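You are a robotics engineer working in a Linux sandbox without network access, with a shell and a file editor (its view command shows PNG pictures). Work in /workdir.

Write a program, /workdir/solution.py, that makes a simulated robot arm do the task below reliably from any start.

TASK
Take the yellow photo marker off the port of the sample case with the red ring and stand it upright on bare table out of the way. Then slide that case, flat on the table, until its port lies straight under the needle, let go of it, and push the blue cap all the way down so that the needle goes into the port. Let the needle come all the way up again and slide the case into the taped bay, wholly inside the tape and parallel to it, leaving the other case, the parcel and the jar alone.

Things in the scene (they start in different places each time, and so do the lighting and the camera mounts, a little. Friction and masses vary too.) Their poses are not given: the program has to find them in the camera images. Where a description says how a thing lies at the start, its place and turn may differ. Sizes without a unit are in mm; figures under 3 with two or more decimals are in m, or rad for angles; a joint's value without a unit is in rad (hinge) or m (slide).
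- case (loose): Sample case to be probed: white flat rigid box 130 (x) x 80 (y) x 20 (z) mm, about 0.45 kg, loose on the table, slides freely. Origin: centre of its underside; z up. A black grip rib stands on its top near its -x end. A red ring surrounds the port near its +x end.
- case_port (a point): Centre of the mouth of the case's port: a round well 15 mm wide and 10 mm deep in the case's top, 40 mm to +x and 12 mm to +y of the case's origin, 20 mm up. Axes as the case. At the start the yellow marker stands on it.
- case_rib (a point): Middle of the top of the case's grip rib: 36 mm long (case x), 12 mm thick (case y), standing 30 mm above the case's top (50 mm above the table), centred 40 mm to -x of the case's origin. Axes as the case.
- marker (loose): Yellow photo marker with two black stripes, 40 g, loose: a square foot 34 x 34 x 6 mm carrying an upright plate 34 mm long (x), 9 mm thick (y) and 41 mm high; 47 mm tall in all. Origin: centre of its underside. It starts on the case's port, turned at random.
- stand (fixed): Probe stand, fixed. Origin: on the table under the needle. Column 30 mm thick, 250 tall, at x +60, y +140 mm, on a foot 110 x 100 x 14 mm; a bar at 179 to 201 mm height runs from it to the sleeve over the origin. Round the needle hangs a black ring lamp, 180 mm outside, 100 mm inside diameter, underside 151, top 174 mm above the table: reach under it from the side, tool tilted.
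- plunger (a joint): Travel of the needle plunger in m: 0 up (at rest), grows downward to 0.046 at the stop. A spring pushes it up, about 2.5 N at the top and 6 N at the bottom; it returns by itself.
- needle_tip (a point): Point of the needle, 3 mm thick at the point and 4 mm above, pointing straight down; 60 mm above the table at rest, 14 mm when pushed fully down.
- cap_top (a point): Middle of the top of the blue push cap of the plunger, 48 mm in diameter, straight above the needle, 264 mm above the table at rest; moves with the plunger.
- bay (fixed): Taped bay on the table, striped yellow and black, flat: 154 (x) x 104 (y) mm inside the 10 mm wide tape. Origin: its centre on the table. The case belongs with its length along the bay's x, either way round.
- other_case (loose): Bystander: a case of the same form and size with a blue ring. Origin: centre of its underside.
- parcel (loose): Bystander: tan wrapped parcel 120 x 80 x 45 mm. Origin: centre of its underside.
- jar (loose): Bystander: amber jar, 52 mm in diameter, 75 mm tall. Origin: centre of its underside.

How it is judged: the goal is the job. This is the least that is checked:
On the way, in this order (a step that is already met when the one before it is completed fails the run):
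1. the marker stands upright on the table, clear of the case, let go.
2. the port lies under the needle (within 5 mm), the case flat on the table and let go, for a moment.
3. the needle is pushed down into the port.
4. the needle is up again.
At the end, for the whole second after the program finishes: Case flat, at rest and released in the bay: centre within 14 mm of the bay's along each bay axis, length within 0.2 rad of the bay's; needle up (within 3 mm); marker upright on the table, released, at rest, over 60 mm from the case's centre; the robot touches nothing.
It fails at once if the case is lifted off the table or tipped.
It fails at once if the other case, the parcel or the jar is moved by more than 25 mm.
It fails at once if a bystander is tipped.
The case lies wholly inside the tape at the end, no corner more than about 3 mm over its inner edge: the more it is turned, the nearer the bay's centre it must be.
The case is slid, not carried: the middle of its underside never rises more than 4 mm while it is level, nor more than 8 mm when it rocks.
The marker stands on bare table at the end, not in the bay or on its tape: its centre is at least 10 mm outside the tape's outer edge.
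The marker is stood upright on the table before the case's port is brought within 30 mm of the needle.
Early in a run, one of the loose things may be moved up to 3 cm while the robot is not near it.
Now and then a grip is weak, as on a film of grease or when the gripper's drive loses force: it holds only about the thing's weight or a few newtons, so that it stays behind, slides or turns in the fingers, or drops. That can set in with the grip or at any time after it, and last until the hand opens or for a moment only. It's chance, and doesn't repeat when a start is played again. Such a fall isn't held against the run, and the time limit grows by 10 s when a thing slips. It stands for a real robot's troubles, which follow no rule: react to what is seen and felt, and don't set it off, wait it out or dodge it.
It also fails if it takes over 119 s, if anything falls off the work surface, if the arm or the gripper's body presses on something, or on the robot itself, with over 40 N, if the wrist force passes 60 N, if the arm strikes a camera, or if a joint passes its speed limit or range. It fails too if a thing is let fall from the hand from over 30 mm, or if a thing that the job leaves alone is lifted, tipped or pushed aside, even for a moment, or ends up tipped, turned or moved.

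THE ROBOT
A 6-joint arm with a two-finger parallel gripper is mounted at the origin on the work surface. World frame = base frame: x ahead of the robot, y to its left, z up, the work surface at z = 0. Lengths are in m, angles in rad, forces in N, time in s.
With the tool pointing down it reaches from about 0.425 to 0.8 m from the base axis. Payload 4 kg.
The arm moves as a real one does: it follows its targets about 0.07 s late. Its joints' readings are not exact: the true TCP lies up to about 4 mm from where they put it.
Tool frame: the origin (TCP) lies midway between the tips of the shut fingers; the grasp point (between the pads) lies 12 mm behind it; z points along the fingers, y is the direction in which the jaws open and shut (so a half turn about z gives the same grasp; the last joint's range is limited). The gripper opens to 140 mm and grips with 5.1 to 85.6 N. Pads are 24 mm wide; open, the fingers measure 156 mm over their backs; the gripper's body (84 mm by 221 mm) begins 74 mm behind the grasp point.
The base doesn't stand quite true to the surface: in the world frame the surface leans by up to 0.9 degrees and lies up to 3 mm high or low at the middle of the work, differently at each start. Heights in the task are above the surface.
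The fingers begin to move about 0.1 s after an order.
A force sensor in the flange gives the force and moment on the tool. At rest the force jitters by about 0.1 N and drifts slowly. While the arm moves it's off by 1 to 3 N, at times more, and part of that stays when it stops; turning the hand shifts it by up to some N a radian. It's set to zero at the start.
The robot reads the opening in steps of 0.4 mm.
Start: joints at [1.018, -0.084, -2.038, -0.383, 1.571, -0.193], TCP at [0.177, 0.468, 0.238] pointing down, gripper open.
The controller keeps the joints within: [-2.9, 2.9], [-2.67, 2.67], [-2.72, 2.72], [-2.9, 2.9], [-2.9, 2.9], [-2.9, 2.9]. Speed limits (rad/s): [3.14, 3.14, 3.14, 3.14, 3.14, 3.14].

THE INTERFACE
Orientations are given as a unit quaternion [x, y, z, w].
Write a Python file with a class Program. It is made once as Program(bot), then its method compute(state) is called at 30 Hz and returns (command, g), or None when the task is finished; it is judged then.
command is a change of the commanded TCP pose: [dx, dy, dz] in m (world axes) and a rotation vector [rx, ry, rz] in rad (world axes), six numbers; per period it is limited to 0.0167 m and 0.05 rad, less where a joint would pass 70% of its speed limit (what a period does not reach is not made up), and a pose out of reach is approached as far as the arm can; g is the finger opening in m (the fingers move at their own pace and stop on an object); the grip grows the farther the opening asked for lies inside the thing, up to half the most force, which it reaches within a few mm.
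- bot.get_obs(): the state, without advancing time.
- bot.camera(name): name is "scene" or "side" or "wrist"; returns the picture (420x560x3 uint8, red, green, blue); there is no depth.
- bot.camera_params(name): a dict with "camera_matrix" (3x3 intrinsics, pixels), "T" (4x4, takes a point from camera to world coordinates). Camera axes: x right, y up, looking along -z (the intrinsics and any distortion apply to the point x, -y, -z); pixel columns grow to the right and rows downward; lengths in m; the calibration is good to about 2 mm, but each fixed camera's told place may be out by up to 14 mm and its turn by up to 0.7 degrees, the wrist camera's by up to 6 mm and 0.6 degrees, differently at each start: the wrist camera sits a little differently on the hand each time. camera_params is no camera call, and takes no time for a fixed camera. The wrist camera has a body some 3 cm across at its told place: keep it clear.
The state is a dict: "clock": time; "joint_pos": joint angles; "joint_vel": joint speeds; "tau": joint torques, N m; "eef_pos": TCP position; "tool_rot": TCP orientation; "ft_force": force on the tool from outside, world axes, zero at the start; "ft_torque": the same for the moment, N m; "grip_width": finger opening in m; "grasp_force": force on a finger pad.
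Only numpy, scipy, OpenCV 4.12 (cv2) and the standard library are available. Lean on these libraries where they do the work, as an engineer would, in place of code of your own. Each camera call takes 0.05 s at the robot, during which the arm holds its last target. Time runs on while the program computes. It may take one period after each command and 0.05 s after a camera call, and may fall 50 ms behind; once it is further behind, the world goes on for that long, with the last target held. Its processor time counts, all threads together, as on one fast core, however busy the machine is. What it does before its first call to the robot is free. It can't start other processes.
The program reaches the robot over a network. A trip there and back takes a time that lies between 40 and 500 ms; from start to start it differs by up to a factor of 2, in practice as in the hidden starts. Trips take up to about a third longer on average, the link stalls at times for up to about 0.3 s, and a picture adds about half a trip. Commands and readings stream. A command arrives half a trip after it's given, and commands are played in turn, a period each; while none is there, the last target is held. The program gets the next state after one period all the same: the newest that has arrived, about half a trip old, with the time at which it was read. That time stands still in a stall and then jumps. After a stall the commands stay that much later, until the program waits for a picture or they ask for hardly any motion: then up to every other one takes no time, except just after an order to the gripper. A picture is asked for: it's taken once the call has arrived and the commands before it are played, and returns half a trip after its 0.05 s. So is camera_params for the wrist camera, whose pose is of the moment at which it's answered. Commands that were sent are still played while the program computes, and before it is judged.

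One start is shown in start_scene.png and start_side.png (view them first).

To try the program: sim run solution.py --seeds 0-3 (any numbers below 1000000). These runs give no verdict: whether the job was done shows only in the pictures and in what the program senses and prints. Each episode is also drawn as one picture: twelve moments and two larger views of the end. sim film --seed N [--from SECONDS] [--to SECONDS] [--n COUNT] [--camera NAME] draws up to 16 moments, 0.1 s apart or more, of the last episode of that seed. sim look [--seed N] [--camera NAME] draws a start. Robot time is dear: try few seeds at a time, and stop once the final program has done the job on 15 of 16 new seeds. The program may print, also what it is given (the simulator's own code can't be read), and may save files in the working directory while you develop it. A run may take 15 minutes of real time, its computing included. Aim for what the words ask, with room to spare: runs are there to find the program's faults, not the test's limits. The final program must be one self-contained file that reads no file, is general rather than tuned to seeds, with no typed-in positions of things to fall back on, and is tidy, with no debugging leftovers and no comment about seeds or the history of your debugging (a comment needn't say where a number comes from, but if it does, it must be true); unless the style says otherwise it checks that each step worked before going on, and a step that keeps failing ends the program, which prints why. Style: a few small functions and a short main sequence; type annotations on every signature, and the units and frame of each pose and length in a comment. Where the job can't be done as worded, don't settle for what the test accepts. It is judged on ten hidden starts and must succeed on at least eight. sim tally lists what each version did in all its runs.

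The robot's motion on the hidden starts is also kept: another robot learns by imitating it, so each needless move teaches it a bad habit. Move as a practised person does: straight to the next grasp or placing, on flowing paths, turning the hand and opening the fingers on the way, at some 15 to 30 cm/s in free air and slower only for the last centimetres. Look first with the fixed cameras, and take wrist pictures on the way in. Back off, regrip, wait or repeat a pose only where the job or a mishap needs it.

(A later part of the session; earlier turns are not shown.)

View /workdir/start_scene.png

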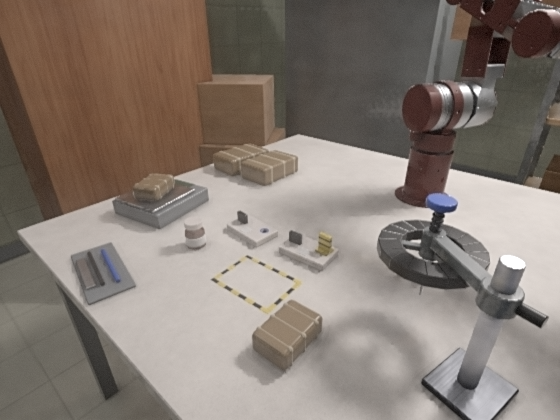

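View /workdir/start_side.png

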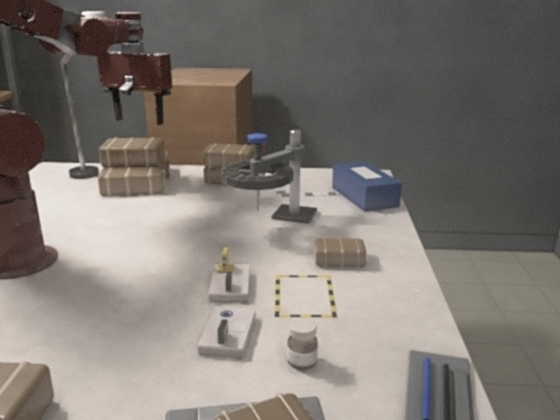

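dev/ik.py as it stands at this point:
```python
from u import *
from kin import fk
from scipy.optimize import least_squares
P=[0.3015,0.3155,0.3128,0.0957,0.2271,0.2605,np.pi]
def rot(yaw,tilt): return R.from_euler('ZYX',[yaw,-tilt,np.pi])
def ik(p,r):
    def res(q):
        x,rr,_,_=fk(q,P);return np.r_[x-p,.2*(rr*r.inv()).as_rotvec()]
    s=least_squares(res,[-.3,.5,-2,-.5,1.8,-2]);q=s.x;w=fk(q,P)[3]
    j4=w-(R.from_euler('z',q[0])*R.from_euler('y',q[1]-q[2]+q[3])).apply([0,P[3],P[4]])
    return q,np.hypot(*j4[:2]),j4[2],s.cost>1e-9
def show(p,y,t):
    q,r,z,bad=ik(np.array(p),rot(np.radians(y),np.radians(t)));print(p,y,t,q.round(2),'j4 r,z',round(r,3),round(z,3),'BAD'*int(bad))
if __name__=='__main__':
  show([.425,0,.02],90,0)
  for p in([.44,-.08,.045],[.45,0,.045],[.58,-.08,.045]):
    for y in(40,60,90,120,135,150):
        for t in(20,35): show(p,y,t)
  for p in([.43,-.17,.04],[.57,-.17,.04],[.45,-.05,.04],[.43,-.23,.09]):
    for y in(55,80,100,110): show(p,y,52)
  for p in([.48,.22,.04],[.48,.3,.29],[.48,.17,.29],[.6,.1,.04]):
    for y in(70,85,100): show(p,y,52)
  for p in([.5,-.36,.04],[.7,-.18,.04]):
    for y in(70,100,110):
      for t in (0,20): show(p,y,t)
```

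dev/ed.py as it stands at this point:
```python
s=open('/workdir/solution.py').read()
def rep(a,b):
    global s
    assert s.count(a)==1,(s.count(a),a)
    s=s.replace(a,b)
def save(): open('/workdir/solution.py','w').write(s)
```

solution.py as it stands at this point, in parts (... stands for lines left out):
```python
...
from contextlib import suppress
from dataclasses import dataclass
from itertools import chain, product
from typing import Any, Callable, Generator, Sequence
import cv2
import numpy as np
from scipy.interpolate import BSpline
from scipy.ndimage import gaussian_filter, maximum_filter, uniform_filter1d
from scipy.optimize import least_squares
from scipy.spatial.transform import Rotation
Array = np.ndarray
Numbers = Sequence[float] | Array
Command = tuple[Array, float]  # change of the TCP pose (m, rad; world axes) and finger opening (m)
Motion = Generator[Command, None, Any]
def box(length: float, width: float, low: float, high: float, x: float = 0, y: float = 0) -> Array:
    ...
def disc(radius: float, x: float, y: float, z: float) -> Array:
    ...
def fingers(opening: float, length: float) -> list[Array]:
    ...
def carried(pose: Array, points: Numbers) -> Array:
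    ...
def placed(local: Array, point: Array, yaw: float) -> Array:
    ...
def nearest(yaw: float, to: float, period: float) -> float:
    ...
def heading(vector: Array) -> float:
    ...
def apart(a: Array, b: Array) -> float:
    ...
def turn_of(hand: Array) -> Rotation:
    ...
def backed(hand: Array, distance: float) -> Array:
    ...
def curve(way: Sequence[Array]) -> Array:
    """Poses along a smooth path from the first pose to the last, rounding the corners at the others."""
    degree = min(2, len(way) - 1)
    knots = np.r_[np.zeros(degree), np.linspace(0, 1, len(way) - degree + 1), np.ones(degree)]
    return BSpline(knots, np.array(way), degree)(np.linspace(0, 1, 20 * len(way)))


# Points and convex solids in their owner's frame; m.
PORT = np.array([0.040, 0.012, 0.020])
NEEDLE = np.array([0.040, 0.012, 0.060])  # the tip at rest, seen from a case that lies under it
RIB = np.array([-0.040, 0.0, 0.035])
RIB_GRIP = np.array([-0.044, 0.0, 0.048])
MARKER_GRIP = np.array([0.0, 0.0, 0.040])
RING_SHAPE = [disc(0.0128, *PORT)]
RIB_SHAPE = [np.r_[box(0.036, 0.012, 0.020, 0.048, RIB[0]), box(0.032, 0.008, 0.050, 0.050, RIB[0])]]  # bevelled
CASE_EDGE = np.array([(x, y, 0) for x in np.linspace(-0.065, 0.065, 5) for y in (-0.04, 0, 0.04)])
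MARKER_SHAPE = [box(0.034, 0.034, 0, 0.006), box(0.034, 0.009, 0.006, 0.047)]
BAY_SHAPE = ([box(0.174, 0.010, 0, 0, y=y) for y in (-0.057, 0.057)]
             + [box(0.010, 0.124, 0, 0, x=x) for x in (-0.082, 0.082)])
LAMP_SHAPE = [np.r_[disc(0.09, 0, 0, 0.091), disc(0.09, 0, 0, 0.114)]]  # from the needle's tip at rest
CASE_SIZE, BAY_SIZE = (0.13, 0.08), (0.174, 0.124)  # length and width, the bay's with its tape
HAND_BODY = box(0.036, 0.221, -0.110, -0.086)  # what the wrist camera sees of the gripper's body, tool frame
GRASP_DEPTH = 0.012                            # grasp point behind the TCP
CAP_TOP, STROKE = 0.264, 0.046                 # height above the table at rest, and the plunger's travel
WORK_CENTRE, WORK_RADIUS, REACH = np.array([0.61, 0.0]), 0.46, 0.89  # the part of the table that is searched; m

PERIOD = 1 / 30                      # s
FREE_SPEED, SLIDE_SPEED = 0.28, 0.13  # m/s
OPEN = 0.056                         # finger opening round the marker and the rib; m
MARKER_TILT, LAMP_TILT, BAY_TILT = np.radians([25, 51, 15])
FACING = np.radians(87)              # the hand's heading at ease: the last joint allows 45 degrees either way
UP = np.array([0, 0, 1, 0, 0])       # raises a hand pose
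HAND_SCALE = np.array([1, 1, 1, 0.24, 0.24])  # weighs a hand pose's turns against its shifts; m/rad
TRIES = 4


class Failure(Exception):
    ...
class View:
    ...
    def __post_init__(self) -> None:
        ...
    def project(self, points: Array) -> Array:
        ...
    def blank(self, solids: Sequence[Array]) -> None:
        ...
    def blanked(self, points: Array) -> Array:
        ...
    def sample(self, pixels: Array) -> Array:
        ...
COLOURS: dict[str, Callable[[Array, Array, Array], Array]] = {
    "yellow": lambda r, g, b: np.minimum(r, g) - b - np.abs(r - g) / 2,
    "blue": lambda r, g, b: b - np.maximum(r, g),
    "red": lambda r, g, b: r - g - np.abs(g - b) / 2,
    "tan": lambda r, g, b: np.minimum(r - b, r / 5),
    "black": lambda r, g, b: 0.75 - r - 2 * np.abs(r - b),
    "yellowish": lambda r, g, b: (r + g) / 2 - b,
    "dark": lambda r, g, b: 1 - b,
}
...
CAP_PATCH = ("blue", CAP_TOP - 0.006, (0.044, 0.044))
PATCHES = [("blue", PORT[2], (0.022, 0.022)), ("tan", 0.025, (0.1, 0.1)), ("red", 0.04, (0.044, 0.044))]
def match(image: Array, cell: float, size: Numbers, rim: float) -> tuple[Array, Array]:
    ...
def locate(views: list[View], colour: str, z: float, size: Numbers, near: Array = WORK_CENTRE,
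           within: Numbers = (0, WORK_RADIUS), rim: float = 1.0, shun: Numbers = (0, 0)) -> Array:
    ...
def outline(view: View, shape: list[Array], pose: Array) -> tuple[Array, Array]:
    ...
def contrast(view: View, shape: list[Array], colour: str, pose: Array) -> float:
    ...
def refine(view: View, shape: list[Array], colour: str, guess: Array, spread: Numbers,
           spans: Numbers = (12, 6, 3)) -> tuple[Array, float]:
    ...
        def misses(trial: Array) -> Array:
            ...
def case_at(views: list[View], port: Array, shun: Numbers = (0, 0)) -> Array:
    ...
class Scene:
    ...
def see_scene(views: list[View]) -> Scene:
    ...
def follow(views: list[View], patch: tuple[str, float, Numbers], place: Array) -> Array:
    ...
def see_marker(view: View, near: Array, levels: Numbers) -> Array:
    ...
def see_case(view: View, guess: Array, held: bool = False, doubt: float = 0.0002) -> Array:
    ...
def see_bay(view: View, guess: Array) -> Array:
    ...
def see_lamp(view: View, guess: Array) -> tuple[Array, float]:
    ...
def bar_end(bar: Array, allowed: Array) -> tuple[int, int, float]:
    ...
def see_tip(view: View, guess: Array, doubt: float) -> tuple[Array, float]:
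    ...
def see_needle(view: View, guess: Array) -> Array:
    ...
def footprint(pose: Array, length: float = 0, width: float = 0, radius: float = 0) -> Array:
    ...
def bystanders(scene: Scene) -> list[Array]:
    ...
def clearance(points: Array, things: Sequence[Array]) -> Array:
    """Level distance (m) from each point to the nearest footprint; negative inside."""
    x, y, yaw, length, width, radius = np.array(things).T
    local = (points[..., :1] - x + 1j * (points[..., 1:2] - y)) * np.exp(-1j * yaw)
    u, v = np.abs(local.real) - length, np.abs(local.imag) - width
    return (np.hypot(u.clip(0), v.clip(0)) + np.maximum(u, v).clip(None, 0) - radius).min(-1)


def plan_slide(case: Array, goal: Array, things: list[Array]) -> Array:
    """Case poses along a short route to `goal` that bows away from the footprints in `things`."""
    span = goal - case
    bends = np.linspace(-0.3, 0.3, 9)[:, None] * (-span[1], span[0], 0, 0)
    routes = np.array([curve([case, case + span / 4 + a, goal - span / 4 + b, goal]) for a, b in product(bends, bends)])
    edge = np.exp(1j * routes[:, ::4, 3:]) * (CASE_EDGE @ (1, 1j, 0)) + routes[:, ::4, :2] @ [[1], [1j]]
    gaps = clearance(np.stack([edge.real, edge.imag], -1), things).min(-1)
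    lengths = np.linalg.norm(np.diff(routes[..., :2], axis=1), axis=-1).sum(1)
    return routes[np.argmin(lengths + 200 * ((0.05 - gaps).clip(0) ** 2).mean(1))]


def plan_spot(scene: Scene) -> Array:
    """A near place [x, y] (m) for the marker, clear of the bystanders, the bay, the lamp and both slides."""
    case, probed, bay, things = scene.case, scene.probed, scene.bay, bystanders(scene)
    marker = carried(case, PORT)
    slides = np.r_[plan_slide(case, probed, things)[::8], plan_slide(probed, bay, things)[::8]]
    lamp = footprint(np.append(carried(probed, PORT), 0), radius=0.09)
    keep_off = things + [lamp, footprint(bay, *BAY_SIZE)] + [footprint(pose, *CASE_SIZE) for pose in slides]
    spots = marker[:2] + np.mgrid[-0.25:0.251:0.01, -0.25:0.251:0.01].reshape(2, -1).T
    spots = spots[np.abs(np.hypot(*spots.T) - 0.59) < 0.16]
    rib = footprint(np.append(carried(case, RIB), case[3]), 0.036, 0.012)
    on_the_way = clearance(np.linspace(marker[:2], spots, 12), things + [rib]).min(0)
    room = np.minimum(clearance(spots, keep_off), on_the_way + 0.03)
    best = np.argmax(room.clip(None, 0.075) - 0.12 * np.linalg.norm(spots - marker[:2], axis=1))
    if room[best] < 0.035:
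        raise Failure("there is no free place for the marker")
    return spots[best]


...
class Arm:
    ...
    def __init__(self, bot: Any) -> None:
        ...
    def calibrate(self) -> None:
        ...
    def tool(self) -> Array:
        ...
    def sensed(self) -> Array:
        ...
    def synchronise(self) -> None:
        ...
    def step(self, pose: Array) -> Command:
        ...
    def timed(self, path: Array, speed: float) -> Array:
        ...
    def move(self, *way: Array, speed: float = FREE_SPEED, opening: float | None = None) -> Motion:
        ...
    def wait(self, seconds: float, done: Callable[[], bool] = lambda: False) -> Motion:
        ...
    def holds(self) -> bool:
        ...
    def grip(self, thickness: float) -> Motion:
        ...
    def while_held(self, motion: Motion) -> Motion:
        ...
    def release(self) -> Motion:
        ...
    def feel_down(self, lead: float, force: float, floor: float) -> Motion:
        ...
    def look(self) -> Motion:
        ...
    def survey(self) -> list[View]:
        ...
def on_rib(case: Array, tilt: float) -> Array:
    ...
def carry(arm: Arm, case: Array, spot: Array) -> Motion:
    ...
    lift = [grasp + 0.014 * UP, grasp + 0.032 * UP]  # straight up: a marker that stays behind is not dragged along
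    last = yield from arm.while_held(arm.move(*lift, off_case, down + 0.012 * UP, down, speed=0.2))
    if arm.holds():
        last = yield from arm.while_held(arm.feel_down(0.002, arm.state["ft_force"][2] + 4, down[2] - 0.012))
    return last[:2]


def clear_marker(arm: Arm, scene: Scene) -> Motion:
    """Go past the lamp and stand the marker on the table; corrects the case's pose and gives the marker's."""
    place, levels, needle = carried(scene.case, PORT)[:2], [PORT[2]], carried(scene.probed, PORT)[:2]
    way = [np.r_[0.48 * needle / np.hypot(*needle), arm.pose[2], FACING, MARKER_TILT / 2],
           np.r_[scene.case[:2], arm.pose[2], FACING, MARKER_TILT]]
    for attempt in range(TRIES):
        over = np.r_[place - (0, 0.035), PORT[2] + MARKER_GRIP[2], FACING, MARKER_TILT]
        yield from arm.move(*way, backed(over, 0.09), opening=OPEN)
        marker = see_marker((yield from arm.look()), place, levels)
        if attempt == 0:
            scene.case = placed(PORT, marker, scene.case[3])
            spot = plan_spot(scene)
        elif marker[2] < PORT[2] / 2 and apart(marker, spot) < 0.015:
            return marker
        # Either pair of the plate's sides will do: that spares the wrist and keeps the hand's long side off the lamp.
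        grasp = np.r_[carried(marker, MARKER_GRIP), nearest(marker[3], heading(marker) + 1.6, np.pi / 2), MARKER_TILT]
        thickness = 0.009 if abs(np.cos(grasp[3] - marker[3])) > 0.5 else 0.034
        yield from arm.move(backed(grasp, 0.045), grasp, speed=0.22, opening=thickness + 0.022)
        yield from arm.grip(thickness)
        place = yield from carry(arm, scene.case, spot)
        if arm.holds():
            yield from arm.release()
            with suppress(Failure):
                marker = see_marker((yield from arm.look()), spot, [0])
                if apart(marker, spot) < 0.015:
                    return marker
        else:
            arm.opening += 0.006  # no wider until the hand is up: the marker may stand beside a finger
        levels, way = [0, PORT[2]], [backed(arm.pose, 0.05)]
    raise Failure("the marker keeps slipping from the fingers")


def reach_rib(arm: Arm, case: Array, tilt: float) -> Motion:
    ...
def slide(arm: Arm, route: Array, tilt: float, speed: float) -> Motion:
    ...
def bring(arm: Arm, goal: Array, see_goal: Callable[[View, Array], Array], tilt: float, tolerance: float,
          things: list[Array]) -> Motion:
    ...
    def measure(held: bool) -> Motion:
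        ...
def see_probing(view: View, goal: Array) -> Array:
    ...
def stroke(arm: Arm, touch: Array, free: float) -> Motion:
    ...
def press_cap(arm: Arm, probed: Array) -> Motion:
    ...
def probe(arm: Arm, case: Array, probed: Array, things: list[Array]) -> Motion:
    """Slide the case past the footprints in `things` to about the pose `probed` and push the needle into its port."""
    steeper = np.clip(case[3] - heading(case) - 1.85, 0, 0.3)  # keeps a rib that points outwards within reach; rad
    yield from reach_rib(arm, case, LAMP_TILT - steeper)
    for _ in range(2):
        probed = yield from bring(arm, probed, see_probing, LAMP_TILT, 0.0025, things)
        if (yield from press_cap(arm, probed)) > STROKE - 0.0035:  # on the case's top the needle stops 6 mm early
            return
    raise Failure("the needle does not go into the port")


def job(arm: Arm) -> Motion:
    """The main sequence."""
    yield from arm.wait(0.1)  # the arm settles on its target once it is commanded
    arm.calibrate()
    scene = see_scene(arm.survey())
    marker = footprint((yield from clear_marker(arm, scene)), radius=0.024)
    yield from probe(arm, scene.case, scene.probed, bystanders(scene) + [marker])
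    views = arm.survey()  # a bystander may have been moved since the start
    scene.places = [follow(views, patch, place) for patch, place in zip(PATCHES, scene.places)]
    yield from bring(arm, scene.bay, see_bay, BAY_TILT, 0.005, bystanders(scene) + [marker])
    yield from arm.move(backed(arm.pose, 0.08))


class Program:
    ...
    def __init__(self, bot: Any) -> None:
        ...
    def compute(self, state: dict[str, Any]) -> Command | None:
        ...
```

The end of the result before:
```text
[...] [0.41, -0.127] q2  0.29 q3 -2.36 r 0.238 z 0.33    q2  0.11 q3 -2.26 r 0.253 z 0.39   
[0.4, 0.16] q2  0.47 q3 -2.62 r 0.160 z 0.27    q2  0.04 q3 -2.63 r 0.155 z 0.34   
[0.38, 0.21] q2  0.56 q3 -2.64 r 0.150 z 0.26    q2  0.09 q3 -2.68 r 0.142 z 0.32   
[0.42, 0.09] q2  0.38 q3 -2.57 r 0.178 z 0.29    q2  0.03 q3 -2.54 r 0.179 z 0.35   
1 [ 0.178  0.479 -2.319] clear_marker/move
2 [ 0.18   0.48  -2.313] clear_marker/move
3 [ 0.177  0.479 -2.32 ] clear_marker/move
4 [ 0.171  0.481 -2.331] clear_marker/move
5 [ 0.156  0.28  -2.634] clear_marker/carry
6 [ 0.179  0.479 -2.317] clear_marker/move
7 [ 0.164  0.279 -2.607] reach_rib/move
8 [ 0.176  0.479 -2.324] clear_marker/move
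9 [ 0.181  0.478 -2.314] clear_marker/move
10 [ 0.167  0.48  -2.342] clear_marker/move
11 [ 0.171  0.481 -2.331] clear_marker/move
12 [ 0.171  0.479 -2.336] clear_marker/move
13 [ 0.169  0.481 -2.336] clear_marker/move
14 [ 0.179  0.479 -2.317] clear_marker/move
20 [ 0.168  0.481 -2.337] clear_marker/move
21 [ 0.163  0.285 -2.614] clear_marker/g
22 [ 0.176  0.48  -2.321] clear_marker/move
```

```bash
cd /workdir/dev && cat > t21.py <<'E'
from ik import *
import sys;sys.path.insert(0,'..')
from solution import *
cv2.setNumThreads(1)
import os
if not os.path.exists('scenes.pkl'):
    D={}
    for f in sorted(glob.glob('../data/s[0-9]*.pkl')):
        d=pickle.load(open(f,'rb'));D[f[-7:-4]]=see_scene([View(d[n][0],d[n][1]['camera_matrix'],d[n][1]['T']) for n in('scene','side')])
    pickle.dump(D,open('scenes.pkl','wb'))
D=pickle.load(open('scenes.pkl','rb'))
B=np.array(list(product(np.linspace(-.042,.042,9),np.linspace(-.1105,.1105,23),np.linspace(-.074,-.174,11))))
def gap(h,tip):
    p=turn_of(h).apply(B)+h[:3];r=np.hypot(*(p[:,:2]-tip[:2]).T)-.09;z=np.abs(p[:,2]-.1625)-.0115
    return (np.hypot(r.clip(0),z.clip(0))+np.maximum(r,z).clip(None,0)).min()*1e3
for s,sc in D.items():
    tip=carried(sc.probed,PORT);m=carried(sc.case,PORT);sp=plan_spot(sc);h=np.r_[sp,.04,FACING,MARKER_TILT]
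    g=[min(gap(np.r_[m[:2],.06+z,heading(m)+1.6+a,MARKER_TILT],tip) for z in(0,.03)) for a in(-.785,0,.785)]
    r=turn_of(h);q,rr,z,bad=ik(h[:3]+r.apply([0,0,.012]),r)
    room=clearance(sp,bystanders(sc)+[footprint(sc.case,*CASE_SIZE),footprint(sc.bay,*BAY_SIZE)]+[footprint(p,*CASE_SIZE) for p in np.r_[plan_slide(sc.case,sc.probed,bystanders(sc)),plan_slide(sc.probed,sc.bay,bystanders(sc))]])
    print(s,'tip',tip[:2].round(2),'marker',m[:2].round(2),'spot',sp.round(2),'d %.0f room %.0f'%(apart(sp,m)*1e3,room*1e3),'gap down %.0f'%gap(h,tip),'grasp',np.round(g),'q3 %.2f r %.3f'%(q[2],rr))
E
python3 t21.py
```

```text
000 tip [0.6  0.17] marker [ 0.52 -0.03] spot [0.44 0.06] d 120 room 75 gap down 33 grasp [98. 95. 19.] q3 -2.51 r 0.196
001 tip [0.55 0.24] marker [ 0.52 -0.03] spot [ 0.42 -0.08] d 112 room 74 gap down 226 grasp [116. 169. 100.] q3 -2.40 r 0.226
002 tip [0.6  0.21] marker [0.57 0.02] spot [0.46 0.06] d 117 room 77 gap down 69 grasp [64. 94. 24.] q3 -2.42 r 0.222
003 tip [0.56 0.22] marker [ 0.55 -0.08] spot [0.44 0.  ] d 136 room 73 gap down 130 grasp [133. 201. 142.] q3 -2.47 r 0.208
004 tip [0.61 0.17] marker [ 0.56 -0.04] spot [ 0.45 -0.03] d 110 room 75 gap down 125 grasp [ 86. 124.  53.] q3 -2.38 r 0.233
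005 tip [0.58 0.18] marker [ 0.45 -0.07] spot [0.42 0.12] d 192 room 83 gap down -1 grasp [162. 168.  94.] q3 -2.58 r 0.173
006 tip [0.58 0.25] marker [ 0.53 -0.02] spot [0.43 0.03] d 112 room 76 gap down 127 grasp [127. 165.  91.] q3 -2.51 r 0.195
007 tip [0.53 0.28] marker [ 0.5  -0.03] spot [0.41 0.14] d 192 room 75 gap down 53 grasp [152. 211. 142.] q3 -2.59 r 0.169
008 tip [0.59 0.26] marker [ 0.52 -0.09] spot [0.44 0.03] d 144 room 74 gap down 151 grasp [205. 266. 195.] q3 -2.48 r 0.204
009 tip [0.57 0.25] marker [ 0.54 -0.02] spot [0.44 0.02] d 108 room 75 gap down 145 grasp [123. 177. 107.] q3 -2.46 r 0.210
010 tip [0.59 0.19] marker [ 0.48 -0.09] spot [0.42 0.12] d 218 room 77 gap down 10 grasp [161. 195. 119.] q3 -2.58 r 0.173
011 tip [0.59 0.17] marker [ 0.54 -0.01] spot [0.43 0.05] d 125 room 75 gap down 47 grasp [66. 85. 12.] q3 -2.50 r 0.197
012 tip [0.52 0.29] marker [ 0.46 -0.1 ] spot [ 0.6  -0.27] d 220 room 74 gap down 458 grasp [225. 296. 232.] q3 -1.41 r 0.478
013 tip [0.6  0.19] marker [ 0.49 -0.05] spot [0.43 0.07] d 134 room 75 gap down 40 grasp [134. 141.  66.] q3 -2.52 r 0.191
014 tip [0.57 0.24] marker [ 0.55 -0.04] spot [ 0.44 -0.03] d 110 room 75 gap down 180 grasp [124. 182. 116.] q3 -2.42 r 0.220
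015 tip [0.58 0.19] marker [ 0.49 -0.07] spot [0.43 0.1 ] d 180 room 75 gap down 23 grasp [142. 179. 104.] q3 -2.54 r 0.186
020 tip [0.61 0.17] marker [ 0.49 -0.05] spot [ 0.41 -0.13] d 113 room 78 gap down 221 grasp [132. 131.  56.] q3 -2.34 r 0.244
021 tip [0.57 0.17] marker [0.52 0.01] spot [0.43 0.07] d 108 room 75 gap down 26 grasp [59. 64. -4.] q3 -2.53 r 0.190
022 tip [0.54 0.17] marker [0.53 0.04] spot [0.66 0.05] d 130 room 72 gap down 24 grasp [  6.  27. -11.] q3 -1.67 r 0.422
106 tip [0.66 0.14] marker [ 0.51 -0.05] spot [0.43 0.03] d 113 room 77 gap down 72 grasp [137. 103.  40.] q3 -2.50 r 0.199
200 tip [0.6  0.19] marker [0.54 0.  ] spot [0.43 0.  ] d 110 room 82 gap down 113 grasp [82. 95. 20.] q3 -2.48 r 0.205
201 tip [0.65 0.19] marker [ 0.53 -0.02] spot [0.43 0.03] d 112 room 75 gap down 104 grasp [135. 110.  43.] q3 -2.50 r 0.198
202 tip [0.61 0.23] marker [0.44 0.04] spot [0.4  0.17] d 136 room 78 gap down 28 grasp [155.  90.  51.] q3 -2.60 r 0.164
203 tip [0.58 0.23] marker [0.51 0.02] spot [0.42 0.09] d 114 room 76 gap down 64 grasp [108. 110.  35.] q3 -2.56 r 0.179
204 tip [0.61 0.28] marker [ 0.54 -0.03] spot [0.43 0.09] d 163 room 73 gap down 120 grasp [181. 220. 144.] q3 -2.53 r 0.187
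205 tip [0.63 0.14] marker [ 0.53 -0.04] spot [ 0.43 -0.  ] d 108 room 77 gap down 76 grasp [92. 90. 14.] q3 -2.46 r 0.209
206 tip [0.64 0.26] marker [ 0.52 -0.09] spot [ 0.42 -0.13] d 108 room 75 gap down 315 grasp [225. 267. 190.] q3 -2.32 r 0.249
207 tip [0.57 0.23] marker [ 0.57 -0.01] spot [ 0.44 -0.01] d 130 room 79 gap down 154 grasp [ 85. 145.  85.] q3 -2.44 r 0.217
208 tip [0.63 0.19] marker [0.55 0.  ] spot [ 0.45 -0.03] d 104 room 75 gap down 137 grasp [92. 85. 10.] q3 -2.38 r 0.234
209 tip [0.62 0.21] marker [ 0.49 -0.03] spot [0.42 0.08] d 130 room 76 gap down 68 grasp [158. 146.  76.] q3 -2.55 r 0.183
210 tip [0.64 0.26] marker [ 0.45 -0.07] spot [0.42 0.1 ] d 173 room 76 gap down 97 grasp [250. 247. 179.] q3 -2.56 r 0.179
211 tip [0.59 0.23] marker [0.53 0.04] spot [0.43 0.01] d 104 room 76 gap down 129 grasp [83. 78.  2.] q3 -2.48 r 0.203
212 tip [0.52 0.15] marker [ 0.45 -0.06] spot [ 0.55 -0.18] d 156 room 60 gap down 239 grasp [ 99. 127.  52.] q3 -1.82 r 0.386
213 tip [0.59 0.24] marker [0.51 0.  ] spot [0.42 0.08] d 120 room 81 gap down 79 grasp [128. 137.  61.] q3 -2.55 r 0.182
214 tip [0.57 0.16] marker [0.47 0.07] spot [0.4  0.16] d 114 room 86 gap down -10 grasp [ 32. -11. -11.] q3 -2.62 r 0.158
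215 tip [0.58 0.17] marker [ 0.47 -0.08] spot [0.42 0.09] d 177 room 80 gap down 17 grasp [146. 171.  95.] q3 -2.56 r 0.180
216 tip [0.65 0.19] marker [0.54 0.02] spot [0.44 0.05] d 104 room 75 gap down 85 grasp [103.  66.   3.] q3 -2.49 r 0.201
217 tip [0.63 0.26] marker [0.43 0.04] spot [0.4  0.18] d 143 room 79 gap down 64 grasp [207. 137. 103.] q3 -2.62 r 0.159
218 tip [0.67 0.21] marker [ 0.54 -0.08] spot [ 0.43 -0.04] d 117 room 76 gap down 187 grasp [183. 202. 127.] q3 -2.43 r 0.217
219 tip [0.63 0.17] marker [0.55 0.04] spot [0.45 0.07] d 104 room 76 gap down 38 grasp [ 53.  30. -11.] q3 -2.45 r 0.213
220 tip [0.61 0.19] marker [ 0.43 -0.04] spot [0.42 0.13] d 170 room 76 gap down 22 grasp [196. 156.  98.] q3 -2.57 r 0.176
221 tip [0.58 0.22] marker [ 0.53 -0.07] spot [0.44 0.06] d 158 room 76 gap down 75 grasp [138. 195. 126.] q3 -2.50 r 0.198
222 tip [0.54 0.22] marker [ 0.58 -0.01] spot [ 0.46 -0.03] d 122 room 76 gap down 166 grasp [ 68. 140. 100.] q3 -2.36 r 0.241
223 tip [0.57 0.26] marker [ 0.45 -0.02] spot [0.4  0.16] d 187 room 79 gap down 28 grasp [180. 179. 108.] q3 -2.61 r 0.162
```

```bash
cd /workdir/dev && cat > t22.py <<'E'
from ik import *
import sys;sys.path.insert(0,'..')
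import solution as S
for r0 in(.42,.44,.47,.5,.54,.58):
    o=f'{r0}: '
    for rel in(.4,.55,.7,.85,1.0,1.15,2.2,2.35):
        h=np.r_[r0,0,.06,rel,S.MARKER_TILT];res=[]
        for hh in(h,S.backed(h,.045),h+.03*S.UP):
            r=S.turn_of(hh);q,rr,z,bad=ik(hh[:3]+r.apply([0,0,.012]),r);res.append((q[2],rr,q[5]))
        m=np.min(res,0);o+=f'| {rel}: {m[0]:.2f} {m[1]:.3f} ' if rel<2 else f'| {rel}: q6 {m[2]:.2f}'
    print(o)
E
python3 t22.py
```

```text
0.42: | 0.4: -2.86 0.077 | 0.55: -2.86 0.085 | 0.7: -2.83 0.096 | 0.85: -2.79 0.111 | 1.0: -2.72 0.128 | 1.15: -2.66 0.148 | 2.2: q6 -2.63| 2.35: q6 -2.75
0.44: | 0.4: -2.80 0.098 | 0.55: -2.79 0.106 | 0.7: -2.76 0.117 | 0.85: -2.72 0.131 | 1.0: -2.66 0.148 | 1.15: -2.59 0.167 | 2.2: q6 -2.62| 2.35: q6 -2.73
0.47: | 0.4: -2.70 0.130 | 0.55: -2.69 0.137 | 0.7: -2.66 0.148 | 0.85: -2.62 0.162 | 1.0: -2.56 0.178 | 1.15: -2.50 0.197 | 2.2: q6 -2.60| 2.35: q6 -2.72
0.5: | 0.4: -2.60 0.161 | 0.55: -2.59 0.169 | 0.7: -2.56 0.179 | 0.85: -2.52 0.192 | 1.0: -2.46 0.208 | 1.15: -2.40 0.226 | 2.2: q6 -2.58| 2.35: q6 -2.70
0.54: | 0.4: -2.46 0.203 | 0.55: -2.45 0.210 | 0.7: -2.42 0.220 | 0.85: -2.38 0.233 | 1.0: -2.33 0.248 | 1.15: -2.26 0.266 | 2.2: q6 -2.56| 2.35: q6 -2.68
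0.58: | 0.4: -2.32 0.244 | 0.55: -2.31 0.251 | 0.7: -2.28 0.261 | 0.85: -2.24 0.273 | 1.0: -2.19 0.288 | 1.15: -2.12 0.306 | 2.2: q6 -2.54| 2.35: q6 -2.67
```

```bash
cd /workdir/dev && python3 - <<'E'
import ed
from ed import rep,save
rep('''def plan_slide(''','''def lamp_gap(offset: Array, yaw: Array | float) -> Array:
    """Level gap (m) from the gripper's body, at the marker's tilt and heading `yaw`, to a lamp at `offset` (m)."""
    local = offset[..., :2] @ (1, 1j) * np.exp(-1j * yaw)
    body = footprint(np.array([-0.05, 0, 0, 0]), 0.115, 0.221)  # from the grasp point, x along the heading
    return clearance(np.stack([local.real, local.imag], -1), [body]) - LAMP_RADIUS


def plan_grasp(marker: Array, needle: Array) -> tuple[Array, float]:
    """Hand pose that grips the marker's plate clear of the lamp at `needle` (m), and the thickness (m) it grips."""
    least = np.interp(np.hypot(*marker[:2]), (0.42, 0.5), (1.15, 0.45))  # below this the arm folds up against its base
    yaws = heading(marker) + np.arange(least, 2.3, 0.01)
    # Either pair of the plate's sides will do, and the closing fingers turn a slightly skewed plate into line.
    skew = np.abs(nearest(yaws, marker[3], np.pi) - marker[3])
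    by_faces, by_ends = skew / 0.45, (np.pi / 2 - skew) / 0.12
    misfit, crowding = np.minimum(by_faces, by_ends), (0.06 - lamp_gap(needle - marker[:2], yaws)).clip(0) / 0.03
    best = np.argmin(np.where(misfit > 1, np.inf, misfit ** 2 + crowding ** 2 + 0.1 * (yaws - FACING) ** 2))
    return np.r_[carried(marker, MARKER_GRIP), yaws[best], MARKER_TILT], 0.009 if by_faces[best] <= 1 else 0.034


def plan_slide(''')
rep('''LAMP_SHAPE = [np.r_[disc(0.09, 0, 0, 0.091), disc(0.09, 0, 0, 0.114)]]  # from the needle's tip at rest''','''LAMP_RADIUS = 0.09
LAMP_SHAPE = [np.r_[disc(LAMP_RADIUS, 0, 0, 0.091), disc(LAMP_RADIUS, 0, 0, 0.114)]]  # from the needle's tip at rest''')
rep('''carried(probed, PORT), 0), radius=0.09)''','''carried(probed, PORT), 0), radius=LAMP_RADIUS)''')
rep('''    room = np.minimum(clearance(spots, keep_off), on_the_way + 0.03)
''','''    room = np.min([clearance(spots, keep_off), on_the_way + 0.03, lamp_gap(lamp[:2] - spots, FACING) + 0.02], axis=0)
''')
rep('''        # Either pair of the plate's sides will do: that spares the wrist and keeps the hand's long side off the lamp.
        grasp = np.r_[carried(marker, MARKER_GRIP), nearest(marker[3], heading(marker) + 1.6, np.pi / 2), MARKER_TILT]
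        thickness = 0.009 if abs(np.cos(grasp[3] - marker[3])) > 0.5 else 0.034
''','''        grasp, thickness = plan_grasp(marker, needle)
''')
rep('opening=thickness + 0.022','opening=thickness + 0.026')
rep('''    steeper = np.clip(case[3] - heading(case) - 1.85, 0, 0.3)  # keeps a rib that points outwards within reach; rad
    yield from reach_rib(arm, case, LAMP_TILT - steeper)
''','''    bearing = np.clip(case[3] - heading(case), 1.0, 2.25)  # from the radial direction, as far as the arm can; rad
    steeper = np.clip(bearing - 1.85, 0, 0.3)              # keeps a rib that points outwards within reach; rad
    yield from reach_rib(arm, placed(PORT, carried(case, PORT), heading(case) + bearing), LAMP_TILT - steeper)
''')
rep('''FACING = np.radians(87)              # the hand's heading at ease: the last joint allows 45 degrees either way''','''FACING = np.radians(87)              # the hand's heading at ease, well within the last joint's range''')
save()
E
cat > dry.py <<'E'
"""Dry run with ideal perception: sweeps the hand's shape along the whole job and reports least gaps."""
from ik import *
import sys,copy;sys.path.insert(0,'..')
import solution as S
from solution import *
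D=pickle.load(open('scenes.pkl','rb'))
D['214'].case=placed(PORT,np.array([.465,.045,.02]),1.05)
G=lambda *a:np.array(list(product(*a)));L=np.linspace
BODY=G(L(-.042,.042,5),L(-.1105,.1105,13),L(-.086,-.186,6))
CAM=G([.045,.075],[-.015,.015],[-.185,-.215])
def fing(o): return G([-.012,0,.012],[-o/2-.012,-o/2,o/2,o/2+.012],L(0,-.086,7))
def cyl(p,c,r,z0,z1):
    a=np.hypot(*(p[:,:2]-c[:2]).T)-r;b=np.abs(p[:,2]-(z0+z1)/2)-(z1-z0)/2
    return (np.hypot(a.clip(0),b.clip(0))+np.maximum(a,b).clip(None,0)).min()
def prism(p,f,h):
    a=clearance(p,[f]);b=p[:,2]-h
    return (np.hypot(a.clip(0),b.clip(0))+np.maximum(a,b).clip(None,0)).min()
class A(Arm):
    def __init__(s):
        s.opening=.14;s.state=dict(eef_pos=np.array([.177,.468,.238]),tool_rot=fk([1.018,-0.084,-2.038,-0.383,1.571,-0.193],P)[1].as_quat(),ft_force=np.zeros(3),grasp_force=1,grip_width=0);s.synchronise()
    def calibrate(s): pass
    def survey(s): return None
    def look(s): yield from s.wait(.1)
    def feel_down(s,*a): yield from s.wait(.1);return True
def run(name,yaw):
    sc=copy.deepcopy(D[name]);true=copy.deepcopy(sc);tip=carried(sc.probed,PORT);arm=A();W={}
    S.see_scene=lambda v:sc;S.follow=lambda v,p,pl:pl
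    def sm(v,near,lv):
        W['m']=np.r_[near[:2],lv[0],yaw];return W['m']
    S.see_marker=sm;S.see_case=lambda v,g,*a,**k:true.case if k else g;S.see_needle=lambda v,g:g;S.see_bay=lambda v,g:g
    gen=job(arm);best={};q=np.array([1.018,-0.084,-2.038,-0.383,1.571,-0.193]);w=.14
    for i,c in enumerate(gen):
        arm.state.update(eef_pos=arm.tcp,tool_rot=arm.turn.as_quat());w+=np.clip(arm.opening-w,-.006,.006)
        if i%3: continue
        g=gen;names=[]
        while g is not None and getattr(g,'gi_frame',None): names.append(g.gi_code.co_name);g=g.gi_yieldfrom
        nm='/'.join(names[1:3]);body=arm.turn.apply(np.r_[BODY,CAM])+arm.tcp;al=np.r_[body,arm.turn.apply(fing(w))+arm.tcp]
        o,pa,j=bystanders(true)
        d=dict(lamp=cyl(al,tip,.09,.151,.174),cap=cyl(body if 'press_cap' in names else al,tip,.024,.17,.264),other=prism(al,o,.05),parcel=prism(al,pa,.045),jar=prism(al,j,.075))
        if 'clear_marker' not in names: d['marker']=cyl(al,W['m'],.022,0,.047) if not(names[2:3]==['reach_rib'] and apart(arm.pose,W['m'])<.04) else 1
        if i%6==0 and QQ:
            def res(q):
                x,rr,_,_=fk(q,P);return np.r_[x-arm.tcp,.2*(rr*arm.turn.inv()).as_rotvec()]
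            q=least_squares(res,q,xtol=1e-4).x;d.update(q3=min(q[2]+2.72,-q[2]),q6=q[5]+2.9)
        for k,v in d.items(): best[k]=min(best.get(k,(9,'')),(v,nm))
    return best
_pc=S.press_cap
def press_cap(arm,p):
    try: yield from _pc(arm,p)
    except (Failure,IndexError): pass
    return .046
S.press_cap=press_cap
for name in (sys.argv[1:] or D):
    B={}
    for yaw in np.arange(0,np.pi,np.pi/8):
        QQ=round(yaw/np.pi*8) in(1,5)
        for k,v in run(name,yaw).items(): B[k]=min(B.get(k,(9,'')),v)
    print(name,' '.join(f'{k} {v[0]*1e3:.0f}'+(f'[{v[1]}]' if v[0]<(.02 if k[0]!='q' else .08) else '') for k,v in B.items()),flush=True)
E
nproc; (python3 dry.py $(printf "%03d " $(seq 0 15)) > d1.txt 2>&1 & python3 dry.py 020 021 022 106 $(seq 200 209) > d2.txt 2>&1 & python3 dry.py $(seq 210 223) > d3.txt 2>&1; wait); cat d1.txt d2.txt d3.txt; python3 t21.py | cut -d' ' -f1,8-
```

```text
4
Traceback (most recent call last):
  File "/workdir/dev/dry.py", line 57, in <module>
    for k,v in run(name,yaw).items(): B[k]=min(B.get(k,(9,'')),v)
               ~~~^^^^^^^^^^
  File "/workdir/dev/dry.py", line 40, in run
    if 'clear_marker' not in names: d['marker']=cyl(al,W['m'],.022,0,.047) if not(names[2:3]==['reach_rib'] and apart(arm.pose,W['m'])<.04) else 1
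                                                       ~^^^^^
KeyError: 'm'
Traceback (most recent call last):
  File "/workdir/dev/dry.py", line 57, in <module>
    for k,v in run(name,yaw).items(): B[k]=min(B.get(k,(9,'')),v)
               ~~~^^^^^^^^^^
  File "/workdir/dev/dry.py", line 40, in run
    if 'clear_marker' not in names: d['marker']=cyl(al,W['m'],.022,0,.047) if not(names[2:3]==['reach_rib'] and apart(arm.pose,W['m'])<.04) else 1
                                                       ~^^^^^
KeyError: 'm'
Traceback (most recent call last):
  File "/workdir/dev/dry.py", line 57, in <module>
    for k,v in run(name,yaw).items(): B[k]=min(B.get(k,(9,'')),v)
               ~~~^^^^^^^^^^
  File "/workdir/dev/dry.py", line 40, in run
    if 'clear_marker' not in names: d['marker']=cyl(al,W['m'],.022,0,.047) if not(names[2:3]==['reach_rib'] and apart(arm.pose,W['m'])<.04) else 1
                                                       ~^^^^^
KeyError: 'm'
000 0.52 -0.03] spot [ 0.41 -0.15] d 163 room 81 gap down 232 grasp [98. 95. 19.] q3 -2.33 r 0.245
001 -0.03] spot [ 0.42 -0.08] d 112 room 74 gap down 226 grasp [116. 169. 100.] q3 -2.40 r 0.226
002 0.02] spot [0.46 0.06] d 117 room 77 gap down 69 grasp [64. 94. 24.] q3 -2.42 r 0.222
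003 -0.08] spot [0.44 0.  ] d 136 room 73 gap down 130 grasp [133. 201. 142.] q3 -2.47 r 0.208
004 -0.04] spot [ 0.45 -0.03] d 110 room 75 gap down 125 grasp [ 86. 124.  53.] q3 -2.38 r 0.233
005 -0.07] spot [ 0.55 -0.17] d 141 room 61 gap down 256 grasp [162. 168.  94.] q3 -1.84 r 0.379
006 -0.02] spot [0.43 0.03] d 112 room 76 gap down 127 grasp [127. 165.  91.] q3 -2.51 r 0.195
007  -0.03] spot [0.41 0.13] d 184 room 74 gap down 62 grasp [152. 211. 142.] q3 -2.59 r 0.169
008 -0.09] spot [0.44 0.03] d 144 room 74 gap down 151 grasp [205. 266. 195.] q3 -2.48 r 0.204
009 -0.02] spot [0.44 0.02] d 108 room 75 gap down 145 grasp [123. 177. 107.] q3 -2.46 r 0.210
010 -0.09] spot [ 0.38 -0.22] d 164 room 65 gap down 331 grasp [161. 195. 119.] q3 -2.25 r 0.268
011 -0.01] spot [0.43 0.03] d 117 room 71 gap down 64 grasp [66. 85. 12.] q3 -2.49 r 0.200
012 -0.1 ] spot [ 0.6  -0.27] d 220 room 74 gap down 458 grasp [225. 296. 232.] q3 -1.41 r 0.478
013 0.49 -0.05] spot [0.43 0.05] d 117 room 67 gap down 57 grasp [134. 141.  66.] q3 -2.51 r 0.194
014 -0.04] spot [ 0.44 -0.03] d 110 room 75 gap down 180 grasp [124. 182. 116.] q3 -2.42 r 0.220
015 -0.07] spot [0.43 0.06] d 143 room 66 gap down 58 grasp [142. 179. 104.] q3 -2.53 r 0.189
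020 -0.05] spot [ 0.41 -0.13] d 113 room 78 gap down 221 grasp [132. 131.  56.] q3 -2.34 r 0.244
021 spot [0.43 0.04] d 95 room 63 gap down 53 grasp [59. 64. -4.] q3 -2.51 r 0.195
022 spot [ 0.43 -0.04] d 128 room 62 gap down 117 grasp [  6.  27. -11.] q3 -2.44 r 0.214
106 -0.05] spot [0.43 0.03] d 113 room 77 gap down 72 grasp [137. 103.  40.] q3 -2.50 r 0.199
200 0.  ] spot [0.43 0.  ] d 110 room 82 gap down 113 grasp [82. 95. 20.] q3 -2.48 r 0.205
201 -0.02] spot [0.43 0.03] d 112 room 75 gap down 104 grasp [135. 110.  43.] q3 -2.50 r 0.198
202 spot [0.35 0.25] d 228 room 168 gap down 56 grasp [155.  90.  51.] q3 -2.67 r 0.137
203 spot [0.42 0.09] d 114 room 76 gap down 64 grasp [108. 110.  35.] q3 -2.56 r 0.179
204 -0.03] spot [0.43 0.09] d 163 room 73 gap down 120 grasp [181. 220. 144.] q3 -2.53 r 0.187
205 -0.04] spot [ 0.43 -0.  ] d 108 room 77 gap down 76 grasp [92. 90. 14.] q3 -2.46 r 0.209
206 -0.09] spot [ 0.42 -0.13] d 108 room 75 gap down 315 grasp [225. 267. 190.] q3 -2.32 r 0.249
207 -0.01] spot [ 0.44 -0.01] d 130 room 79 gap down 154 grasp [ 85. 145.  85.] q3 -2.44 r 0.217
208  ] spot [ 0.45 -0.03] d 104 room 75 gap down 137 grasp [92. 85. 10.] q3 -2.38 r 0.234
209 -0.03] spot [0.42 0.08] d 130 room 76 gap down 68 grasp [158. 146.  76.] q3 -2.55 r 0.183
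210 -0.07] spot [0.42 0.1 ] d 173 room 76 gap down 97 grasp [250. 247. 179.] q3 -2.56 r 0.179
211 spot [0.43 0.01] d 104 room 76 gap down 129 grasp [83. 78.  2.] q3 -2.48 r 0.203
212 -0.06] spot [ 0.55 -0.18] d 156 room 60 gap down 239 grasp [ 99. 127.  52.] q3 -1.82 r 0.386
213  ] spot [0.42 0.08] d 120 room 81 gap down 79 grasp [128. 137.  61.] q3 -2.55 r 0.182
214 spot [ 0.49 -0.09] d 161 room 73 gap down 155 grasp [ 32. -11. -11.] q3 -2.19 r 0.288
215 -0.08] spot [ 0.37 -0.22] d 172 room 75 gap down 317 grasp [146. 171.  95.] q3 -2.25 r 0.269
216 spot [0.44 0.05] d 104 room 75 gap down 85 grasp [103.  66.   3.] q3 -2.49 r 0.201
217 spot [0.4  0.18] d 143 room 79 gap down 64 grasp [207. 137. 103.] q3 -2.62 r 0.159
218 -0.08] spot [ 0.43 -0.04] d 117 room 76 gap down 187 grasp [183. 202. 127.] q3 -2.43 r 0.217
219 spot [0.44 0.04] d 110 room 76 gap down 67 grasp [ 53.  30. -11.] q3 -2.47 r 0.208
220 -0.04] spot [ 0.38 -0.2 ] d 168 room 67 gap down 322 grasp [196. 156.  98.] q3 -2.28 r 0.261
221 -0.07] spot [0.44 0.06] d 158 room 76 gap down 75 grasp [138. 195. 126.] q3 -2.50 r 0.198
222 -0.01] spot [ 0.46 -0.03] d 122 room 76 gap down 166 grasp [ 68. 140. 100.] q3 -2.36 r 0.241
223 -0.02] spot [ 0.4  -0.18] d 168 room 67 gap down 349 grasp [180. 179. 108.] q3 -2.28 r 0.260
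```

```bash
cd /workdir/dev && python3 - <<'E'
import ed
from ed import rep,save
rep('''def plan_grasp(''','''def least_yaw(place: Array) -> Array:
    """Heading (rad) at the marker's tilt over a place [x, y] (m) below which the arm folds up against its base."""
    return np.arctan2(place[..., 1], place[..., 0]) + np.interp(np.hypot(*place.T), (0.42, 0.5), (1.15, 0.45))


def plan_grasp(''')
rep('''    least = np.interp(np.hypot(*marker[:2]), (0.42, 0.5), (1.15, 0.45))  # below this the arm folds up against its base
    yaws = heading(marker) + np.arange(least, 2.3, 0.01)
''','''    yaws = np.arange(least_yaw(marker[:2]), heading(marker) + 2.3, 0.01)
''')
rep('''spots[np.abs(np.hypot(*spots.T) - 0.59) < 0.16]''','''spots[(np.abs(np.hypot(*spots.T) - 0.59) < 0.16) & (least_yaw(spots) < FACING)]''')
save()
E
sed -i "s/if 'clear_marker' not in names: d/if W and 'clear_marker' not in names: d/" dry.py
(python3 dry.py $(printf "%03d " $(seq 0 15)) > d1.txt 2>&1 & python3 dry.py 020 021 022 106 $(seq 200 209) > d2.txt 2>&1 & python3 dry.py $(seq 210 223) > d3.txt 2>&1; wait); cat d1.txt d2.txt d3.txt; python3 t21.py | grep ^202
```

```text
000 lamp 33 cap 30 other 23 parcel 15[probe/bring] jar 30 marker 8[probe/bring] q3 387 q6 370
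001 lamp 33 cap 30 other 5[probe/bring] parcel 53 jar 22 marker 8[probe/bring] q3 318 q6 326
002 lamp 33 cap 30 other 12[probe/bring] parcel 62 jar 91 marker 3[probe/bring] q3 299 q6 604
003 lamp 33 cap 30 other 1[bring/slide] parcel 87 jar 7[bring/slide] marker 1[bring/slide] q3 253 q6 444
004 lamp 33 cap 30 other 1[bring/slide] parcel 92 jar 27 marker 2[bring/slide] q3 340 q6 502
005 lamp 33 cap 30 other 5[probe/bring] parcel 52 jar 134 marker 8[probe/bring] q3 373 q6 367
006 lamp 33 cap 30 other 6[probe/bring] parcel 1[bring/slide] jar 73 marker 18[probe/bring] q3 210 q6 397
007 lamp 33 cap 30 other 16[bring/slide] parcel 22 jar 18[bring/slide] marker 17[probe/bring] q3 124 q6 368
008 lamp 33 cap 30 other 17[bring/slide] parcel -0[bring/slide] jar 23 marker 9[probe/bring] q3 239 q6 398
009 lamp 33 cap 30 other 27 parcel 52 jar 98 marker 8[probe/bring] q3 262 q6 448
010 lamp 33 cap 30 other 0[bring/slide] parcel 93 jar 25 marker 8[probe/bring] q3 380 q6 324
011 lamp 33 cap 30 other -1[bring/slide] parcel 56 jar 7[bring/slide] marker 14[probe/bring] q3 228 q6 499
012 lamp 33 cap 30 other 5[probe/bring] parcel 90 jar 18[clear_marker/carry] marker 35 q3 380 q6 344
013 lamp 33 cap 30 other 5[probe/bring] parcel 63 jar 122 marker 29 q3 205 q6 455
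014 lamp 33 cap 30 other 5[probe/bring] parcel 65 jar 46 marker 6[bring/slide] q3 296 q6 310
015 lamp 33 cap 30 other 3[bring/slide] parcel 51 jar 63 marker 17[probe/bring] q3 191 q6 401
020 lamp 33 cap 30 other 46 parcel 70 jar 69 marker 40 q3 384 q6 247
021 lamp 33 cap 30 other 48 parcel 99 jar 39 marker 8[probe/bring] q3 209 q6 719
022 lamp 18[clear_marker/carry] cap 21 other -2[bring/slide] parcel 97 jar 14[bring/slide] marker -1[bring/slide] q3 276 q6 374
106 lamp 33 cap 30 other 10[probe/bring] parcel 21 jar 37 marker 34 q3 223 q6 469
200 lamp 33 cap 30 other -2[bring/slide] parcel 54 jar 2[bring/slide] marker 14[bring/slide] q3 243 q6 434
201 lamp 33 cap 30 other -1[bring/slide] parcel 0[bring/slide] jar 43 marker 37 q3 219 q6 468
202 lamp 33 cap 30 other 56 parcel 1[bring/slide] jar 96 marker 8[probe/bring] q3 387 q6 214
203 lamp 33 cap 30 other 3[bring/slide] parcel 67 jar 22 marker 33 q3 158 q6 505
204 lamp 33 cap 30 other 5[probe/bring] parcel 20 jar 92 marker 32 q3 184 q6 500
205 lamp 33 cap 30 other -5[bring/slide] parcel 76 jar 85 marker 12[probe/bring] q3 234 q6 503
206 lamp 33 cap 30 other 11[probe/bring] parcel 1[bring/slide] jar 1[probe/bring] marker 27 q3 396 q6 279
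207 lamp 33 cap 30 other 39 parcel 9[bring/slide] jar 34 marker 7[bring/slide] q3 285 q6 551
208 lamp 33 cap 30 other 30 parcel 79 jar 35 marker 27 q3 297 q6 335
209 lamp 33 cap 30 other 3[bring/slide] parcel 60 jar 4[bring/slide] marker 32 q3 171 q6 306
210 lamp 33 cap 30 other 4[bring/slide] parcel -0[bring/slide] jar 81 marker 35 q3 156 q6 382
211 lamp 33 cap 30 other 30 parcel 1[bring/slide] jar 73 marker 30 q3 237 q6 280
212 lamp 33 cap 30 other 9[probe/bring] parcel 89 jar 30 marker 8[probe/bring] q3 373 q6 320
213 lamp 33 cap 30 other 23 parcel 14[bring/slide] jar 91 marker 36 q3 166 q6 545
214 lamp 24 cap 30 other 32 parcel 60 jar 101 marker 8[probe/bring] q3 101 q6 741
215 lamp 33 cap 30 other 7[probe/bring] parcel 71 jar 38 marker 8[probe/bring] q3 377 q6 292
216 lamp 33 cap 30 other 33 parcel 1[bring/slide] jar 119 marker 34 q3 218 q6 519
217 lamp 33 cap 30 other 32 parcel 1[bring/slide] jar 91 marker 33 q3 95 q6 202
218 lamp 33 cap 30 other -0[bring/slide] parcel 0[bring/slide] jar 18[bring/slide] marker 8[probe/bring] q3 287 q6 442
219 lamp 33 cap 30 other 43 parcel 78 jar 102 marker 35 q3 252 q6 737
220 lamp 33 cap 30 other 43 parcel 1[bring/slide] jar 79 marker 15[probe/bring] q3 377 q6 215
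221 lamp 33 cap 30 other 5[probe/bring] parcel 49 jar 96 marker 7[probe/bring] q3 219 q6 434
222 lamp 33 cap 30 other 63 parcel 62 jar 39 marker 8[probe/bring] q3 365 q6 428
223 lamp 33 cap 30 other 37 parcel 13[bring/slide] jar 119 marker 10[probe/bring] q3 395 q6 224
202 tip [0.61 0.23] marker [0.44 0.04] spot [ 0.41 -0.13] d 173 room 69 gap down 280 grasp [155.  90.  51.] q3 -2.34 r 0.245
```

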